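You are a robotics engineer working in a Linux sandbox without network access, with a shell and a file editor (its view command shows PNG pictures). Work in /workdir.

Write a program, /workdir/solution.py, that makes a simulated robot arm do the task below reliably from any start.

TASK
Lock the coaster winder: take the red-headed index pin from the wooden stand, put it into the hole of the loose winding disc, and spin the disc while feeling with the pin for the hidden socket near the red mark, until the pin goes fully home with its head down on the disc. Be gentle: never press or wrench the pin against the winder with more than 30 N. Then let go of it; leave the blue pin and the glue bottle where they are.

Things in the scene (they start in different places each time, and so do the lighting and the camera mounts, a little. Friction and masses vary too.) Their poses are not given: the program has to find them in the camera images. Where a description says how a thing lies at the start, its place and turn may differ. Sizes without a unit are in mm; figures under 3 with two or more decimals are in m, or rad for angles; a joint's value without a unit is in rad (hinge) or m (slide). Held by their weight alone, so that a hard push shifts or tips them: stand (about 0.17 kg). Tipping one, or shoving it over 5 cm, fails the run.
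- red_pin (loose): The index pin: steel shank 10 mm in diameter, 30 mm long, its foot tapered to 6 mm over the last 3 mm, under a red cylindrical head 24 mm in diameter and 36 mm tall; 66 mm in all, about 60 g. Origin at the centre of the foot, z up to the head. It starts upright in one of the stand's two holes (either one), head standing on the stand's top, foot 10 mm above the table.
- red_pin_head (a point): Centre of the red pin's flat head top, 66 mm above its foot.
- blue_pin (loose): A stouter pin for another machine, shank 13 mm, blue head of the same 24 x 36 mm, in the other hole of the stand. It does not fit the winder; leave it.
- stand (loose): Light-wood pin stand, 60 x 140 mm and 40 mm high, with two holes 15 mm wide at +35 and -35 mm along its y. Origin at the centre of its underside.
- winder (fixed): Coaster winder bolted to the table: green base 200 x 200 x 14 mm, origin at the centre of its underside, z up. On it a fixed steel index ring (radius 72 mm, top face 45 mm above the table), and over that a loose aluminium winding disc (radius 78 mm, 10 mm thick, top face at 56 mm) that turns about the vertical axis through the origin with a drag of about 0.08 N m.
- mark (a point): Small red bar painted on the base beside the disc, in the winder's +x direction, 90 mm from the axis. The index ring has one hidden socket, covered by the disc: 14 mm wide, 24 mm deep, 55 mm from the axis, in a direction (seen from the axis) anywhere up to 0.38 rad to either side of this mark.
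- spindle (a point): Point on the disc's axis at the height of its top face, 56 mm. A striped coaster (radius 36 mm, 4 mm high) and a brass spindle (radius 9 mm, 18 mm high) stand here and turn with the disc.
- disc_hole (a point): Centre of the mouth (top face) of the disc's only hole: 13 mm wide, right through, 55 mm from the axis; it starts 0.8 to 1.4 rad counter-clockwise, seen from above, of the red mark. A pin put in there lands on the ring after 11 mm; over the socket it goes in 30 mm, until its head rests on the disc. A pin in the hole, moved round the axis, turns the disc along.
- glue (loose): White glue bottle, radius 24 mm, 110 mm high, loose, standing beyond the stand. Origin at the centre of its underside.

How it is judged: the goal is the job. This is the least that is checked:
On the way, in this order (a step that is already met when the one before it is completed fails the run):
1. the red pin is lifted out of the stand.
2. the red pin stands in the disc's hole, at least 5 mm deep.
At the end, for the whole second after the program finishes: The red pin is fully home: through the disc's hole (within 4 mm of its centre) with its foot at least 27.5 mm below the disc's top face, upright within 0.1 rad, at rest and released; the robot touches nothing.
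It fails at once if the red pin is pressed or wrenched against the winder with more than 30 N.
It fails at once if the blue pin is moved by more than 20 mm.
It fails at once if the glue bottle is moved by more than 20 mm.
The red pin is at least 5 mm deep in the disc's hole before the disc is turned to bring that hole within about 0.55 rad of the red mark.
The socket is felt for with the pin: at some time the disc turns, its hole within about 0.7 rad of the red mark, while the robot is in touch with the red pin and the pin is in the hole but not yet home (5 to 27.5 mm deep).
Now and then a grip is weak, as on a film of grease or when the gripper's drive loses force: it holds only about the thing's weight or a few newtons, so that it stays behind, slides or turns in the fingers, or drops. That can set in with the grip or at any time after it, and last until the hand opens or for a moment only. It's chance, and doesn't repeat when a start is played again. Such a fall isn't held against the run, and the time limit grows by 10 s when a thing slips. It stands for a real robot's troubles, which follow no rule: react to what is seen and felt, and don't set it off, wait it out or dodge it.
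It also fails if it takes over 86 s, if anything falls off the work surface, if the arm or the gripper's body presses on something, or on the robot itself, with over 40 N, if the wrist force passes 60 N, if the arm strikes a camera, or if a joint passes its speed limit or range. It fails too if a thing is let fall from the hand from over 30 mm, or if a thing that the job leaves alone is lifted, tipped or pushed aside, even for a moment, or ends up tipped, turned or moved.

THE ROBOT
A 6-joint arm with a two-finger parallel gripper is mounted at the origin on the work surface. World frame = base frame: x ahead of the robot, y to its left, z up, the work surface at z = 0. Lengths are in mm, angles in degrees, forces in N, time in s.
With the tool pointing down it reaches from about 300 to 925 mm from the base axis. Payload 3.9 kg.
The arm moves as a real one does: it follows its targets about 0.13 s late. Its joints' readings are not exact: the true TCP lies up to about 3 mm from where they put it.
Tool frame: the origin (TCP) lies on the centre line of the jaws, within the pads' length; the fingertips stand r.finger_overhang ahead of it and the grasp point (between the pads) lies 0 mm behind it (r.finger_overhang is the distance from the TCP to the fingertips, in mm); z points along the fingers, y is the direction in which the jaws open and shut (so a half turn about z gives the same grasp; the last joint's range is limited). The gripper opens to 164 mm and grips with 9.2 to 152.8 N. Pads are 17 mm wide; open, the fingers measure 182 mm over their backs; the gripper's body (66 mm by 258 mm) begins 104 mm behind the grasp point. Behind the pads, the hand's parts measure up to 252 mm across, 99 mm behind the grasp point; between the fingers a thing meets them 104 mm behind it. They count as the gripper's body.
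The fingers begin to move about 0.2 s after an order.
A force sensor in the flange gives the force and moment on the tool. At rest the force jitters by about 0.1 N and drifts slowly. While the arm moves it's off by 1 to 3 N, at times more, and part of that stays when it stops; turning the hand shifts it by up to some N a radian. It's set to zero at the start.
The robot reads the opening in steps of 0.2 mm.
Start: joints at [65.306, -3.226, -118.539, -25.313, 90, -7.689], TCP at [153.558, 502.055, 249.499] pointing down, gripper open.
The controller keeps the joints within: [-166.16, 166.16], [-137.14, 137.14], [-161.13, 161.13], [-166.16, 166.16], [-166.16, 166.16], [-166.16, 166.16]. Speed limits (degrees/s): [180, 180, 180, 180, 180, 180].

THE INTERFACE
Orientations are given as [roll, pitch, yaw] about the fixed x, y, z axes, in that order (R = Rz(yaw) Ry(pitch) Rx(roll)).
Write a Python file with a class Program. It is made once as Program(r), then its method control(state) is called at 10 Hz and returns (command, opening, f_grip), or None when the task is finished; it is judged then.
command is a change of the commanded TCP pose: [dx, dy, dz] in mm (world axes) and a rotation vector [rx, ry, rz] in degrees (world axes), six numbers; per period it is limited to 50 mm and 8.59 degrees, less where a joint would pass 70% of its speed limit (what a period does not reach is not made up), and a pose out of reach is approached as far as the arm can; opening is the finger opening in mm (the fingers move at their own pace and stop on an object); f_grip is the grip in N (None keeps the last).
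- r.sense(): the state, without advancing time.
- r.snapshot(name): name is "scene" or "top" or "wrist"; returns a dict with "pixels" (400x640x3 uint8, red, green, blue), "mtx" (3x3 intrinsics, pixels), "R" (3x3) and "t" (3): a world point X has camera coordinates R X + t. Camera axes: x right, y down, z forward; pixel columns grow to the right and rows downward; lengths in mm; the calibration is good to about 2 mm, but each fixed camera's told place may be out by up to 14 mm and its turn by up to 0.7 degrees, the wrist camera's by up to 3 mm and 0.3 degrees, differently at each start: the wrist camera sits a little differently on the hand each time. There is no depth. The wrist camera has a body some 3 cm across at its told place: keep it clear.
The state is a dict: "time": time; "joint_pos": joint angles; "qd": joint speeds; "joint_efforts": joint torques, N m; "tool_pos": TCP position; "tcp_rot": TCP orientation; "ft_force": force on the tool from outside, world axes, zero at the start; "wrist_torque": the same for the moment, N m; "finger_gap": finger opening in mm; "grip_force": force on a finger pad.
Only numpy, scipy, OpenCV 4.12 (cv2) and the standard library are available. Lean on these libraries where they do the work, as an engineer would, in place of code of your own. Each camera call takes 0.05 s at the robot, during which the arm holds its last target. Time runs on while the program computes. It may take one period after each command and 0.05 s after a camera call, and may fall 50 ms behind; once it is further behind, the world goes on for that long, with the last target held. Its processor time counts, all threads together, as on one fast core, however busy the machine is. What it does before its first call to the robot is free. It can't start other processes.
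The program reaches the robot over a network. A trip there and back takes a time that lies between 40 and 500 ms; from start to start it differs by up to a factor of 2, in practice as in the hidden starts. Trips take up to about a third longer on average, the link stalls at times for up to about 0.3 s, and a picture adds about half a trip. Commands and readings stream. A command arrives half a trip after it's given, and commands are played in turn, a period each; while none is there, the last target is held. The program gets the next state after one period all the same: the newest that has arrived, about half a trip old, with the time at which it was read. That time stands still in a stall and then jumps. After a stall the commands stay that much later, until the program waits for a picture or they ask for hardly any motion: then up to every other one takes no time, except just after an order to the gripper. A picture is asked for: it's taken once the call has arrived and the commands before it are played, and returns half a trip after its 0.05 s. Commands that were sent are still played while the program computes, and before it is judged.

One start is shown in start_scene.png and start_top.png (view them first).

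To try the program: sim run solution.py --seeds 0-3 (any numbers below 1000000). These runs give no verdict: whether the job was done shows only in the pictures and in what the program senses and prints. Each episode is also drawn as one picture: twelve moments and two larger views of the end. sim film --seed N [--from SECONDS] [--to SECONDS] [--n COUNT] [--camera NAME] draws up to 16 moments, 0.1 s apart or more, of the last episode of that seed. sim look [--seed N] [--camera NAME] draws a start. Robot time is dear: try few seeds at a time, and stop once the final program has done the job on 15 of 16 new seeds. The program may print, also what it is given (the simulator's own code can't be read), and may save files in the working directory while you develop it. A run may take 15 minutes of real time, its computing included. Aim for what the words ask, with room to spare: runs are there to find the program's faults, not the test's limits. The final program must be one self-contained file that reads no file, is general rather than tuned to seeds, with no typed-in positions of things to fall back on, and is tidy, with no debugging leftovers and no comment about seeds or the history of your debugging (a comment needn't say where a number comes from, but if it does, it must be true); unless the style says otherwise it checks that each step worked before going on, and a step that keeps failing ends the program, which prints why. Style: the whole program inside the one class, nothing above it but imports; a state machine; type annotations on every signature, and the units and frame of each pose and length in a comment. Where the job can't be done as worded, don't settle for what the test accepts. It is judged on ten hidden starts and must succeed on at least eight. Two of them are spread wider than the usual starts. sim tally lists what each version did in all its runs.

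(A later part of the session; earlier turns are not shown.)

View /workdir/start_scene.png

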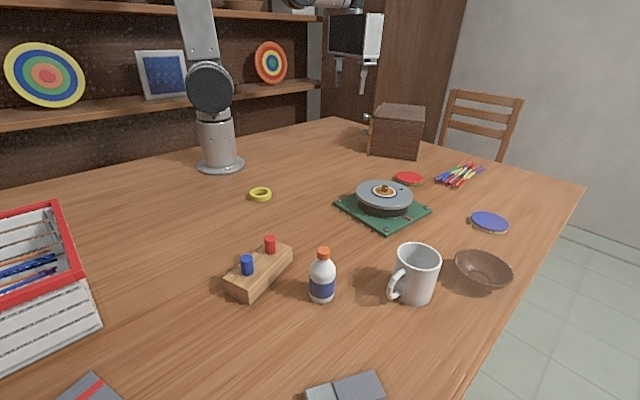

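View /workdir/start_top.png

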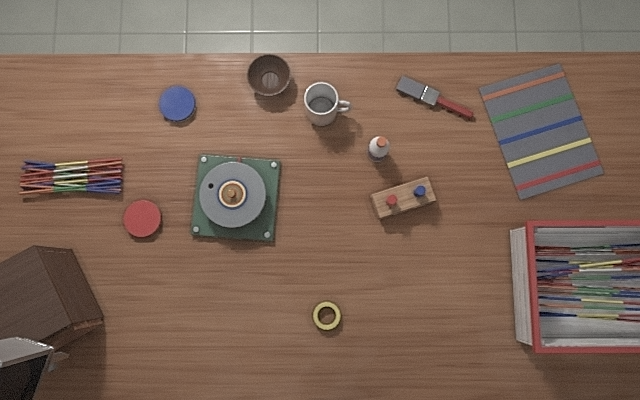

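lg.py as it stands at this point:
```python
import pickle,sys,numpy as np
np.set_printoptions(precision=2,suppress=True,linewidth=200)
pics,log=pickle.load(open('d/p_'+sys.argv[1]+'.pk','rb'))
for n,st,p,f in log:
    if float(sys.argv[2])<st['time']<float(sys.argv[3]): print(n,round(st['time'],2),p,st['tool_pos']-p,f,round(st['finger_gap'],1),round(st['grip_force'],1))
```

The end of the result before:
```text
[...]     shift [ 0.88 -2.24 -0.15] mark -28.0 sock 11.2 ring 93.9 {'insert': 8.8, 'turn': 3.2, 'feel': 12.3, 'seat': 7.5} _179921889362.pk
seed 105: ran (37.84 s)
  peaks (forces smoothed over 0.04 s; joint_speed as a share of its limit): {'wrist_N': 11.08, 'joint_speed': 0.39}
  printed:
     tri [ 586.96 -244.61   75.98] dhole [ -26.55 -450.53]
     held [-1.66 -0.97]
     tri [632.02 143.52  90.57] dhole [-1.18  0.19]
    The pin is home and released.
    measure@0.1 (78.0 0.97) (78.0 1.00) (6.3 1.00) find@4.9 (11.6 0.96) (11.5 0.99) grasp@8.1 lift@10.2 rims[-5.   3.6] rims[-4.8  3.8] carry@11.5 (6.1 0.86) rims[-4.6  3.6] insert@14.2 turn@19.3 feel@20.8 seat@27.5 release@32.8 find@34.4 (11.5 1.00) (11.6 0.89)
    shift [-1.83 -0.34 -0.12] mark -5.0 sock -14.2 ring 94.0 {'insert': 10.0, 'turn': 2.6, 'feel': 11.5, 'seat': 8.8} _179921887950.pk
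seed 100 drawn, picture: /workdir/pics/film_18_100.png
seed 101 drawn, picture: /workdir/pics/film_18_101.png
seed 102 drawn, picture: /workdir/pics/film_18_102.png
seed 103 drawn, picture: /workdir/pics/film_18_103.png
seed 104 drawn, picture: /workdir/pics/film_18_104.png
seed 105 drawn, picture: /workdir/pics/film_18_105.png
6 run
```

```bash
cd /workdir; python3 lg.py 179921892278 9.3 28 | cut -c1-120; cat > z.py <<'E'
import pickle,cv2,numpy as np,sys
rows=[]
for f in sys.argv[1:]:
    r=[]
    for p in pickle.load(open(f'd/p_{f}.pk','rb'))[0]:
        if p['name'][:4] in('lift','carr') and len(r)<4:
            im=cv2.resize(p['pixels'][170:260,290:400,::-1],None,fx=4,fy=4,interpolation=cv2.INTER_CUBIC);cv2.putText(im,p['name'],(5,25),0,.8,(0,0,0),2); r.append(im)
    while len(r)<4: r.append(r[0]*0)
    rows.append(np.hstack(r))
cv2.imwrite('m.png',np.vstack(rows))
E
python3 z.py 179921892278 179921882218 179921887950; sim film --seed 103 --from 9.5 --to 21 --n 12 --camera wrist; python3 lg.py 179921883832 9.3 11.5
```

View /workdir/m.png

```text
grasp 9.35 [ 429.93 -281.48   59.  ] [-0.18  0.07  2.46] [-0.56 -0.41 -0.95] 49.9 0.0
grasp 9.45 [ 429.93 -281.48   59.  ] [-0.11  0.03  0.49] [-0.7  -0.33 -0.6 ] 49.9 0.0
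grasp 9.55 [ 429.93 -281.48   59.  ] [ 0.01 -0.11  0.18] [-0.32 -0.23 -0.14] 49.9 0.0
grasp 9.65 [ 429.93 -281.48   59.  ] [ 0.1  -0.19  0.22] [-0.57 -0.06 -0.24] 49.9 0.0
grasp 9.75 [ 429.93 -281.48   59.  ] [ 0.07 -0.11  0.11] [-0.42 -0.24  0.03] 49.9 0.0
grasp 9.85 [ 429.93 -281.48   59.  ] [ 0.06 -0.07  0.11] [-0.65 -0.13 -0.1 ] 46.9 0.0
grasp 9.95 [ 429.93 -281.48   59.  ] [ 0.08 -0.05  0.06] [-0.8  -0.06  0.01] 33.9 0.0
lift 10.05 [ 429.93 -281.48   61.96] [ 0.06 -0.02 -2.92] [-1.08 -0.43  0.38] 23.4 25.0
lift 10.28 [ 429.93 -281.48   69.37] [  0.07  -0.01 -10.32] [-0.72 -0.64  0.12] 23.4 25.0
lift 10.38 [ 429.93 -281.48   79.  ] [ -0.5    0.43 -19.49] [-0.09  0.19 -1.19] 23.4 25.0
lift 10.47 [ 429.93 -281.48   88.63] [ -1.02   0.95 -25.1 ] [-0.17 -0.58 -2.47] 23.4 25.0
lift 10.57 [ 429.93 -281.48   96.04] [ -0.56   0.49 -24.25] [ 0.06 -0.36 -1.52] 23.4 25.0
lift 10.68 [ 429.93 -281.48   99.  ] [ -0.35   0.32 -17.84] [-0.29 -0.45 -0.94] 23.4 25.0
lift 10.78 [ 429.93 -281.48   99.  ] [-0.26  0.21 -9.16] [-0.59 -0.5  -0.4 ] 23.4 25.0
lift 10.88 [ 429.93 -281.48   99.  ] [-0.1   0.13 -3.23] [ 0.17 -0.48 -0.32] 23.4 25.0
lift 10.97 [ 429.93 -281.48   99.  ] [-0.07  0.08 -0.86] [-0.17 -0.94 -0.46] 23.4 25.0
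carry 11.07 [ 429.93 -281.48  103.15] [-0.12  0.15 -4.53] [-0.51 -0.51 -1.41] 23.4 25.0
carry 11.31 [ 429.93 -281.48  113.52] [ -0.1    0.09 -14.69] [-0.18 -0.82 -1.55] 23.4 25.0
carry 11.41 [ 429.93 -281.48  127.  ] [ -0.18   0.18 -26.34] [-0.43 -0.03 -2.6 ] 23.9 6.4
carry 11.51 [ 429.93 -281.48  140.48] [ -0.23   0.21 -33.57] [-0.14 -0.9  -2.9 ] 23.4 25.0
carry 11.61 [ 429.93 -281.48  150.85] [ -0.02   0.02 -33.02] [-0.55 -0.25 -1.95] 23.4 25.0
carry 11.71 [ 429.93 -281.48  155.  ] [  0.17  -0.09 -24.22] [-1.04 -0.61 -1.94] 23.4 25.0
carry 11.81 [ 430.67 -277.14  155.  ] [ -0.45  -4.57 -12.06] [-0.3  -1.07 -0.12] 23.4 25.0
carry 11.91 [ 432.77 -264.94  155.  ] [ -2.45 -16.84  -3.76] [-1.1  -1.6  -0.62] 23.4 25.0
carry 12.01 [ 436.01 -246.09  155.  ] [ -5.52 -33.61  -0.68] [-1.63 -1.6  -2.11] 23.4 25.0
carry 12.11 [ 440.19 -221.79  155.  ] [ -7.85 -51.1    0.67] [-0.78 -2.8  -0.73] 23.4 25.0
carry 12.21 [ 445.09 -193.25  155.  ] [-10.56 -65.21   0.39] [-0.81 -2.3  -0.56] 23.4 25.0
carry 12.31 [ 450.52 -161.7   155.  ] [-12.69 -76.33   0.1 ] [-1.26 -1.59 -1.44] 23.4 25.0
carry 12.41 [ 456.26 -128.32  155.  ] [-14.07 -84.44  -0.  ] [-0.01 -1.66 -0.65] 23.4 25.0
carry 12.51 [462.1  -94.34 155.  ] [-14.76 -89.34   0.01] [-0.14  0.65 -1.43] 23.4 25.0
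carry 12.61 [467.84 -60.97 155.  ] [-14.9  -91.02   0.04] [ 0.34 -0.34 -1.04] 23.4 25.0
carry 12.71 [473.27 -29.41 155.  ] [-14.52 -89.4    0.09] [-0.02 -0.36 -1.02] 23.4 25.0
carry 12.81 [478.17  -0.88 155.  ] [-13.64 -84.48   0.14] [ 0.34 -0.41 -1.2 ] 23.4 25.0
carry 12.91 [482.35  23.42 155.  ] [-12.99 -76.01  -0.13] [-1.74  0.39 -0.76] 23.4 25.0
carry 13.01 [485.59  42.28 155.  ] [-11.54 -64.4   -0.29] [ 0.4   0.92 -1.37] 23.4 25.0
carry 13.11 [487.69  54.48 155.  ] [ -9.24 -49.52  -0.33] [ 0.19  0.55 -0.38] 23.4 25.0
carry 13.21 [488.44  58.81 155.  ] [ -6.37 -31.29  -0.36] [-0.34  2.82 -0.77] 23.4 25.0
carry 13.31 [488.44  58.81 155.  ] [ -3.63 -14.52  -0.32] [ 0.74  1.63 -0.61] 23.4 25.0
carry 13.41 [488.44  58.81 155.  ] [-1.73 -4.69 -0.21] [ 0.54  1.86 -0.82] 23.4 25.0
carry 13.51 [488.44  58.81 155.  ] [-0.8  -1.07 -0.13] [ 0.02  1.15 -0.5 ] 23.4 25.0
insert 13.61 [486.14  59.93 153.22] [ 1.88 -1.41  1.67] [-0.29  0.28 -0.72] 23.4 25.0
insert 13.83 [480.4   62.71 148.78] [ 7.93 -4.09  6.17] [-0.22  0.   -0.96] 23.4 25.0
insert 13.93 [472.93  66.33 143.  ] [15.52 -7.18 11.99] [ 0.65  0.11 -0.14] 23.4 25.0
insert 14.03 [465.47  69.94 137.22] [19.16 -9.03 14.44] [ 0.12  0.18 -0.94] 23.4 25.0
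insert 14.13 [459.73  72.73 132.78] [18.48 -8.82 13.87] [ 0.76 -0.01 -0.76] 23.4 25.0
insert 14.23 [457.43  73.84 131.  ] [13.42 -6.44 10.06] [-0.3   1.12 -1.11] 23.4 25.0
insert 14.33 [457.43  73.84 127.72] [ 6.66 -3.24  8.22] [-0.48  1.38 -0.46] 23.4 25.0
insert 14.43 [457.43  73.84 120.5 ] [ 2.2  -1.1  12.04] [-0.46  0.81 -1.31] 23.4 25.0
insert 14.53 [457.43  73.84 113.28] [ 0.83 -0.22 17.16] [-0.07  0.27  0.09] 23.4 25.0
insert 14.63 [457.43  73.84 110.  ] [ 0.68 -0.06 15.72] [0.52 0.76 0.17] 23.4 25.0
insert 14.73 [457.43  73.84 110.  ] [ 0.3  -0.05  8.68] [ 0.22  0.44 -1.13] 23.4 25.0
insert 14.83 [457.43  73.84 110.  ] [-0.07 -0.05  2.96] [-0.06  0.42 -1.58] 23.4 25.0
insert 14.93 [457.43  73.84 110.  ] [-0.14 -0.04  0.55] [ 0.15  0.47 -1.42] 23.4 25.0
insert 15.03 [457.43  73.84 109.4 ] [ 0.03 -0.06  0.75] [0. 0. 0.] 23.4 25.0
insert 15.13 [457.43  73.84 108.8 ] [ 0.1  -0.03  1.31] [-0.44 -0.03  0.23] 23.4 25.0
insert 15.23 [457.43  73.84 108.42] [ 0.13 -0.04  1.45] [-0.27  0.04  0.38] 23.4 25.0
insert 15.33 [457.43  73.84 107.88] [ 0.1  -0.05  1.45] [-0.49  0.06 -0.15] 23.4 25.0
insert 15.43 [457.43  73.84 107.31] [ 0.04 -0.05  1.45] [-0.65 -0.09  0.15] 23.4 25.0
insert 15.53 [457.43  73.84 106.83] [ 0.05 -0.03  1.45] [-0.51  0.08  0.12] 23.4 25.0
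insert 15.63 [457.43  73.84 106.25] [-0.02 -0.05  1.45] [-0.31  0.5   0.58] 23.4 25.0
insert 15.73 [457.43  73.84 105.73] [ 0.02 -0.05  1.45] [ 0.18 -0.08  0.39] 23.4 25.0
insert 15.83 [457.43  73.84 105.18] [-0.01 -0.05  1.45] [0.03 0.23 0.07] 23.4 25.0
insert 15.93 [457.43  73.84 104.63] [-0.   -0.04  1.45] [-0.01  0.16  0.17] 23.4 25.0
insert 16.03 [457.43  73.84 104.13] [ 0.03 -0.06  1.45] [0.22 0.23 0.16] 23.4 25.0
insert 16.13 [457.43  73.84 103.59] [ 0.04 -0.05  1.45] [-0.18  0.48  0.21] 23.4 25.0
insert 16.23 [457.43  73.84 103.06] [ 0.03 -0.04  1.45] [-0.08  0.15  0.43] 23.4 25.0
insert 16.33 [457.43  73.84 102.51] [ 0.01 -0.05  1.45] [0.22 0.16 0.6 ] 23.4 25.0
insert 16.43 [457.43  73.84 101.97] [-0.02  0.01  1.45] [-0.19  0.15  0.34] 23.4 25.0
insert 16.53 [457.43  73.84 101.45] [ 0.01 -0.01  1.45] [-0.18 -0.03  0.68] 23.4 25.0
insert 16.63 [457.43  73.84 100.9 ] [ 0.   -0.    1.45] [-0.16  0.33  0.49] 23.4 25.0
insert 16.73 [457.43  73.84 100.38] [0.01 0.02 1.45] [-0.58  0.05  0.31] 23.4 25.0
insert 16.83 [457.43  73.84  99.83] [-0.01  0.    1.45] [-0.28 -0.07  0.72] 23.4 25.0
insert 16.93 [457.43  73.84  99.31] [ 0.02 -0.03  1.45] [-0.48  0.09  0.13] 23.4 25.0
insert 17.03 [457.43  73.84  98.98] [0.23 0.01 1.45] [-1.   -0.14  3.79] 23.4 25.0
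insert 17.13 [457.43  73.84  99.77] [ 0.7  -0.01  0.55] [-1.96  0.11  8.7 ] 23.4 25.0
insert 17.23 [457.43  73.84 101.27] [ 1.09  0.02 -1.01] [-2.49  0.03 11.41] 23.4 25.0
insert 17.33 [457.43  73.84 102.77] [ 1.15 -0.   -2.49] [-2.03 -0.06 10.47] 23.4 25.0
insert 17.43 [457.41  74.75 104.64] [ 0.44 -0.89 -4.27] [0.86 0.23 4.93] 23.4 25.0
insert 17.53 [457.38  76.43 108.12] [-0.95 -2.62 -7.57] [-0.92  0.46 -0.51] 23.4 25.0
insert 17.63 [457.37  77.34 110.  ] [-0.97 -3.16 -7.75] [-0.16  0.07 -0.43] 23.4 25.0
insert 17.73 [457.37  77.34 110.  ] [-0.5  -2.05 -4.74] [ 0.33  0.13 -0.26] 23.4 25.0
insert 17.83 [457.37  77.34 110.  ] [-0.19 -1.14 -1.87] [-0.02 -1.15 -0.51] 23.4 25.0
insert 17.93 [457.37  77.34 110.  ] [ 0.02 -0.51 -0.39] [-0.3  -0.05 -0.11] 23.4 25.0
insert 18.03 [457.37  77.34 109.4 ] [-0.06 -0.35  0.45] [0. 0. 0.] 23.4 25.0
insert 18.13 [457.37  77.34 108.8 ] [-0.07 -0.3   1.09] [ 0.18 -0.03 -0.11] 23.4 25.0
insert 18.23 [457.37  77.34 108.77] [-0.06 -0.22  1.15] [ 0.34 -0.39  0.01] 23.4 25.0
insert 18.33 [457.37  77.34 108.77] [ 0.44 -0.17  1.15] [ 0.12 -0.65  0.68] 23.4 25.0
insert 18.43 [457.37  77.34 108.57] [ 0.73 -0.18  1.15] [-0.4  -1.09  1.49] 23.4 25.0
insert 18.53 [457.37  77.34 108.38] [ 0.77 -0.17  1.15] [-0.42 -1.19  1.79] 23.4 25.0
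insert 18.63 [457.37  77.34 108.07] [ 0.57 -0.19  1.15] [-0.2  -1.65  2.4 ] 23.4 25.0
insert 18.73 [457.37  77.34 107.76] [ 0.46 -0.23  1.15] [-0.68 -2.36  2.91] 23.4 25.0
insert 18.83 [457.37  77.34 107.45] [ 0.37 -0.22  1.15] [-0.33 -2.57  3.54] 23.4 25.0
insert 18.93 [457.37  77.34 106.93] [ 0.13 -0.22  1.15] [-0.23 -2.98  0.7 ] 23.4 25.0
insert 19.03 [457.37  77.34 106.43] [-0.05 -0.22  1.15] [-0.08 -3.82  0.91] 23.4 25.0
insert 19.13 [457.37  77.34 106.05] [-0.04 -0.25  1.15] [ 0.36 -3.85  1.3 ] 23.4 25.0
insert 19.23 [457.37  77.34 105.55] [-0.05 -0.26  1.15] [ 0.27 -3.6   1.68] 23.4 25.0
insert 19.33 [457.37  77.34 105.19] [ 0.03 -0.23  1.15] [-0.21 -3.98  2.64] 23.4 25.0
insert 19.43 [457.37  77.34 104.78] [ 0.05 -0.25  1.15] [ 0.17 -4.39  1.51] 23.4 25.0
insert 19.53 [457.37  77.34 104.29] [-0.01 -0.25  1.15] [ 0.04 -4.66  1.3 ] 23.4 25.0
insert 19.63 [457.37  77.34 103.9 ] [-0.   -0.24  1.15] [ 0.25 -4.57  1.63] 23.4 25.0
insert 19.73 [457.37  77.34 103.46] [-0.01 -0.22  1.15] [ 0.24 -4.64  1.18] 23.4 25.0
insert 19.83 [457.37  77.34 103.01] [-0.02 -0.25  1.15] [ 0.33 -4.9   1.4 ] 23.4 25.0
insert 19.93 [457.37  77.34 102.62] [ 0.02 -0.27  1.15] [ 0.11 -4.75  1.43] 23.4 25.0
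insert 20.03 [457.37  77.34 102.17] [ 0.   -0.26  1.15] [-0.03 -4.97  1.43] 23.4 25.0
insert 20.13 [457.37  77.34 101.76] [ 0.03 -0.25  1.15] [ 0.43 -5.4   1.51] 23.4 25.0
insert 20.23 [457.37  77.34 101.3 ] [-0.01 -0.25  1.15] [ 0.31 -5.47  1.82] 23.4 25.0
insert 20.33 [457.37  77.34 100.9 ] [ 0.02 -0.26  1.15] [ 0.31 -5.51  1.58] 23.4 25.0
insert 20.43 [457.37  77.34 100.48] [ 0.02 -0.27  1.15] [ 0.57 -5.8   1.6 ] 23.4 25.0
insert 20.53 [457.37  77.34 100.04] [ 0.   -0.27  1.15] [ 0.36 -5.81  1.87] 23.4 25.0
insert 20.63 [457.37  77.34  99.64] [ 0.04 -0.26  1.15] [ 0.38 -5.75  1.74] 23.4 25.0
insert 20.73 [457.37  77.34  99.27] [ 0.08 -0.24  1.15] [-0.49 -5.57  4.24] 23.4 25.0
insert 20.83 [457.37  77.34 100.03] [ 0.38 -0.28  0.25] [-2.   -4.57  8.44] 23.4 25.0
insert 20.93 [457.37  77.34 101.53] [ 0.69 -0.23 -1.32] [-3.22 -4.7  11.26] 23.4 25.0
insert 21.03 [457.37  77.34 103.03] [ 0.71 -0.24 -2.82] [-3.01 -4.8  11.09] 23.4 25.0
insert 21.13 [457.4   75.52 104.84] [ 0.07  1.56 -4.46] [ 1.72 -4.85  3.16] 23.4 25.0
insert 21.23 [457.46  72.15 108.19] [-1.15  4.93 -7.49] [ 1.96 -4.89 -1.47] 23.4 25.0
insert 21.33 [457.49  70.34 110.  ] [-1.45  6.35 -7.89] [ 1.03 -3.28 -1.72] 23.4 25.0
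insert 21.43 [457.49  70.34 110.  ] [-1.21  5.12 -5.18] [ 0.    0.55 -0.05] 23.4 25.0
insert 21.53 [457.49  70.34 110.  ] [-0.69  2.9  -2.22] [ 0.41  0.48 -0.33] 23.4 25.0
insert 21.63 [457.49  70.34 110.  ] [-0.33  1.46 -0.68] [-0.19  0.38 -0.  ] 23.4 25.0
insert 21.73 [457.49  70.34 109.4 ] [-0.2   0.8   0.35] [0. 0. 0.] 23.4 25.0
insert 21.83 [457.49  70.34 108.8 ] [-0.16  0.56  1.02] [-0.44  0.25  0.36] 23.4 25.0
insert 21.93 [457.49  70.34 108.78] [-0.13  0.42  1.05] [-0.51  0.82  0.39] 23.4 25.0
insert 22.03 [457.49  70.34 108.78] [0.38 0.33 1.09] [-1.12  1.42  1.08] 23.4 25.0
insert 22.13 [457.49  70.34 108.62] [0.68 0.34 1.05] [-1.64  1.67  2.33] 23.4 25.0
insert 22.23 [457.49  70.34 108.51] [0.74 0.3  1.05] [-1.64  2.11  3.38] 23.4 25.0
insert 22.33 [457.49  70.34 108.25] [0.63 0.32 1.05] [-1.34  2.58  3.47] 23.4 25.0
insert 22.43 [457.49  70.34 107.92] [0.41 0.28 1.05] [-1.85  2.85  3.32] 23.4 25.0
insert 22.53 [457.49  70.34 107.68] [0.33 0.3  1.05] [-1.45  3.05  4.21] 23.4 25.0
insert 22.63 [457.49  70.34 108.2 ] [0.23 0.31 0.15] [-1.77  3.95  4.62] 23.4 25.0
insert 22.73 [457.49  70.34 109.7 ] [-0.27  0.33 -2.07] [-0.46  4.54  0.66] 23.4 25.0
insert 22.83 [457.49  70.34 111.2 ] [-0.27  0.3  -3.6 ] [-0.26  4.78  1.44] 23.4 25.0
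insert 22.93 [455.93  72.94 110.6 ] [ 0.76 -2.38 -2.81] [ 0.61  4.36 -0.38] 23.4 25.0
insert 23.03 [454.37  75.53 110.  ] [ 2.34 -5.26 -0.79] [0.12 3.89 1.42] 23.4 25.0
insert 23.13 [454.37  75.53 110.  ] [ 2.35 -5.19  0.36] [ 0.34  1.11 -0.4 ] 23.4 25.0
insert 23.23 [454.37  75.53 110.  ] [ 1.56 -3.38  0.49] [ 0.28 -0.38  0.08] 23.4 25.0
insert 23.33 [454.37  75.53 110.  ] [ 0.51 -1.84  0.11] [ 0.01 -0.13  0.07] 23.4 25.0
insert 23.43 [454.37  75.53 109.4 ] [ 0.28 -1.03  0.68] [0. 0. 0.] 23.4 25.0
insert 23.53 [454.37  75.53 108.8 ] [ 0.11 -0.59  1.2 ] [ 0.36  0.03 -0.14] 23.4 25.0
insert 23.63 [454.37  75.53 108.7 ] [ 0.19 -0.37  1.38] [0.11 0.16 0.09] 23.4 25.0
insert 23.73 [454.37  75.53 108.39] [ 0.26 -0.2   1.38] [0.36 0.38 0.12] 23.4 25.0
insert 23.83 [454.37  75.53 107.87] [ 0.15 -0.15  1.38] [-0.11  0.4  -0.05] 23.4 25.0
insert 23.93 [454.37  75.53 107.54] [ 0.22 -0.16  1.38] [0.21 0.47 0.72] 23.4 25.0
insert 24.03 [454.37  75.53 107.13] [ 0.29 -0.16  1.38] [ 0.53 -0.05  1.42] 23.4 25.0
insert 24.13 [454.37  75.53 106.69] [ 0.3  -0.17  1.38] [ 1.63 -0.42  0.22] 23.4 25.0
insert 24.23 [454.37  75.53 106.15] [ 0.17 -0.18  1.38] [ 0.97 -0.35  0.22] 23.4 25.0
insert 24.33 [454.37  75.53 105.67] [ 0.09 -0.18  1.38] [ 1.01 -0.65  0.3 ] 23.4 25.0
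insert 24.43 [454.37  75.53 105.14] [ 0.03 -0.17  1.38] [ 0.99 -0.45  0.43] 23.4 25.0
insert 24.53 [454.37  75.53 104.66] [ 0.05 -0.12  1.38] [ 1.21 -0.52  0.45] 23.4 25.0
insert 24.63 [454.37  75.53 104.16] [ 0.05 -0.12  1.38] [ 1.15 -0.59  0.55] 23.4 25.0
insert 24.73 [454.37  75.53 103.65] [ 0.04 -0.11  1.38] [ 1.56 -0.42  0.37] 23.4 25.0
insert 24.83 [454.37  75.53 103.14] [ 0.04 -0.11  1.38] [ 1.39 -0.73  0.62] 23.4 25.0
insert 24.93 [454.37  75.53 102.62] [ 0.01 -0.09  1.38] [ 1.53 -0.42  0.94] 23.4 25.0
insert 25.03 [454.37  75.53 102.11] [-0.01 -0.07  1.38] [ 1.3  -0.74  0.93] 23.4 25.0
insert 25.13 [454.37  75.53 101.58] [ 0.   -0.08  1.38] [ 1.16 -0.71  1.1 ] 23.4 25.0
insert 25.23 [454.37  75.53 101.07] [ 0.01 -0.08  1.38] [ 1.45 -0.71  1.07] 23.4 25.0
insert 25.33 [454.37  75.53 100.58] [ 0.02 -0.09  1.38] [ 1.44 -0.52  0.85] 23.4 25.0
insert 25.43 [454.37  75.53 100.04] [ 0.01 -0.07  1.38] [ 1.33 -1.01  1.03] 23.4 25.0
insert 25.53 [454.37  75.53  99.56] [ 0.02 -0.07  1.38] [ 1.48 -0.67  1.11] 23.4 25.0
insert 25.63 [454.37  75.53  99.01] [-0.01 -0.08  1.38] [ 1.04 -0.45  1.78] 23.4 25.0
insert 25.73 [454.37  75.53  99.81] [0.4  0.04 0.48] [-1.48 -0.32  8.49] 23.4 25.0
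insert 25.83 [454.37  75.53 101.31] [ 0.86  0.17 -1.07] [-2.08 -0.27 12.5 ] 23.4 25.0
insert 25.93 [454.37  75.53 102.81] [ 0.94  0.22 -2.57] [-2.13 -0.06 11.77] 23.4 25.0
insert 26.03 [455.95  74.65 104.67] [-0.86  1.07 -4.43] [0.16 0.2  9.37] 23.4 25.0
insert 26.13 [458.9   73.02 108.14] [-4.87  2.68 -7.76] [ 1.43 -0.99  1.83] 23.4 25.0
insert 26.23 [460.49  72.14 110.  ] [-7.22  3.57 -8.92] [ 1.06 -1.41 -0.88] 23.4 25.0
insert 26.33 [460.49  72.14 110.  ] [-5.91  3.3  -6.83] [-0.25  0.52 -0.66] 23.4 25.0
insert 26.43 [460.49  72.14 110.  ] [-3.51  2.14 -3.89] [-1.92  0.46 -0.05] 23.4 25.0
insert 26.53 [460.49  72.14 110.  ] [-1.33  1.05 -1.42] [-1.04  0.62  0.45] 23.4 25.0
insert 26.63 [460.49  72.14 110.  ] [-0.3   0.55 -0.3 ] [-1.85  1.41  0.48] 23.4 25.0
insert 26.73 [460.49  72.14 109.4 ] [-0.22  0.41  0.41] [0. 0. 0.] 23.4 25.0
insert 26.83 [460.49  72.14 108.8 ] [-0.11  0.34  1.11] [0.17 0.1  0.32] 23.4 25.0
insert 26.93 [460.49  72.14 108.8 ] [-0.1   0.26  1.11] [-0.25  0.05  0.25] 23.4 25.0
insert 27.03 [460.49  72.14 108.8 ] [0.09 0.26 1.15] [-0.36  0.27 -0.05] 23.4 25.0
insert 27.13 [460.49  72.14 108.79] [0.67 0.16 1.11] [0.33 0.38 1.09] 23.4 25.0
insert 27.23 [460.49  72.14 108.61] [0.84 0.09 1.11] [0.11 0.43 1.46] 23.4 25.0
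insert 27.33 [460.49  72.14 108.35] [0.68 0.06 1.11] [0.61 0.08 1.26] 23.4 25.0
insert 27.43 [460.49  72.14 108.05] [0.43 0.01 1.11] [0.73 0.23 1.31] 23.4 25.0
insert 27.53 [460.49  72.14 107.77] [0.27 0.04 1.11] [0.16 0.48 1.62] 23.4 25.0
insert 27.63 [460.49  72.14 107.44] [0.15 0.03 1.11] [-0.03  0.64  1.59] 23.4 25.0
insert 27.73 [460.49  72.14 107.04] [0.04 0.05 1.11] [ 0.31  0.68 -0.47] 23.4 25.0
insert 27.83 [460.49  72.14 106.6 ] [-0.14  0.03  1.11] [0.2  0.66 0.3 ] 23.4 25.0
insert 27.93 [460.49  72.14 106.26] [-0.14  0.02  1.11] [0.28 0.67 0.26] 23.4 25.0
picture: /workdir/pics/part_1_103.png
grasp 9.38 [ 494.38 -196.8    59.  ] [ 0.11 -0.13  0.2 ] [0.55 0.05 0.2 ] 49.9 0.0
grasp 9.47 [ 494.38 -196.8    59.  ] [ 0.19 -0.13  0.2 ] [0.35 0.36 0.12] 49.9 0.0
grasp 9.57 [ 494.38 -196.8    59.  ] [ 0.16 -0.11  0.18] [ 0.26 -0.05  0.28] 49.9 0.0
grasp 9.68 [ 494.38 -196.8    59.  ] [ 0.15 -0.06  0.11] [ 0.27  0.05 -0.01] 45.8 0.0
grasp 9.78 [ 494.38 -196.8    59.  ] [ 0.13 -0.03  0.09] [-0.07  0.25  0.45] 32.5 0.0
lift 9.88 [ 494.38 -196.8    61.96] [ 0.14 -0.04 -2.87] [-0.07  0.19  0.85] 23.4 25.0
lift 10.09 [ 494.38 -196.8    69.37] [  0.13  -0.05 -10.29] [0.26 0.38 0.62] 23.9 3.2
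lift 10.19 [ 494.38 -196.8    79.  ] [ -0.56   0.37 -19.31] [ 0.28  0.2  -0.81] 23.9 1.8
lift 10.29 [ 494.38 -196.8    88.63] [ -1.06   0.65 -24.5 ] [-0.24  0.25 -1.35] 23.9 1.8
lift 10.39 [ 494.38 -196.8    96.04] [ -0.53   0.36 -23.48] [ 0.06  0.02 -1.11] 23.9 1.8
lift 10.49 [ 494.38 -196.8    99.  ] [ -0.25   0.2  -16.9 ] [0.21 0.14 0.15] 23.9 1.8
release 10.59 [ 494.38 -196.8    99.  ] [-0.08  0.11 -8.35] [0.05 0.5  0.2 ] 11.9 0.0
release 10.69 [ 494.38 -196.8    99.  ] [ 0.11 -0.01 -2.68] [0.15 0.27 0.44] 1.5 0.0
release 10.79 [ 494.38 -196.8    99.  ] [ 0.1  -0.04 -0.58] [ 0.39  0.08 -0.42] 0.4 0.0
release 10.89 [ 494.38 -196.8    99.  ] [-0.04  0.07 -0.28] [ 0.29  0.34 -0.64] 4.6 0.0
release 10.99 [ 494.38 -196.8    99.  ] [-0.03  0.08 -0.2 ] [ 0.32  0.53 -0.73] 17.8 0.0
release 11.09 [ 494.38 -196.8    99.  ] [-0.01  0.08 -0.16] [ 0.56  0.46 -0.43] 32.5 0.0
release 11.19 [ 494.38 -196.8    99.  ] [ 0.03  0.02 -0.09] [ 0.43  0.7  -0.2 ] 47.3 0.0
release 11.29 [ 494.38 -196.8   103.26] [ 0.02 -0.   -4.35] [ 0.44  0.55 -0.37] 54.9 0.0
release 11.39 [ 494.38 -196.8   113.43] [  0.03   0.03 -14.42] [ 0.35  0.47 -0.83] 55.8 0.0
release 11.49 [ 494.38 -196.8   125.57] [ -0.14   0.12 -24.48] [ 0.1   0.5  -1.71] 56.0 0.0
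```

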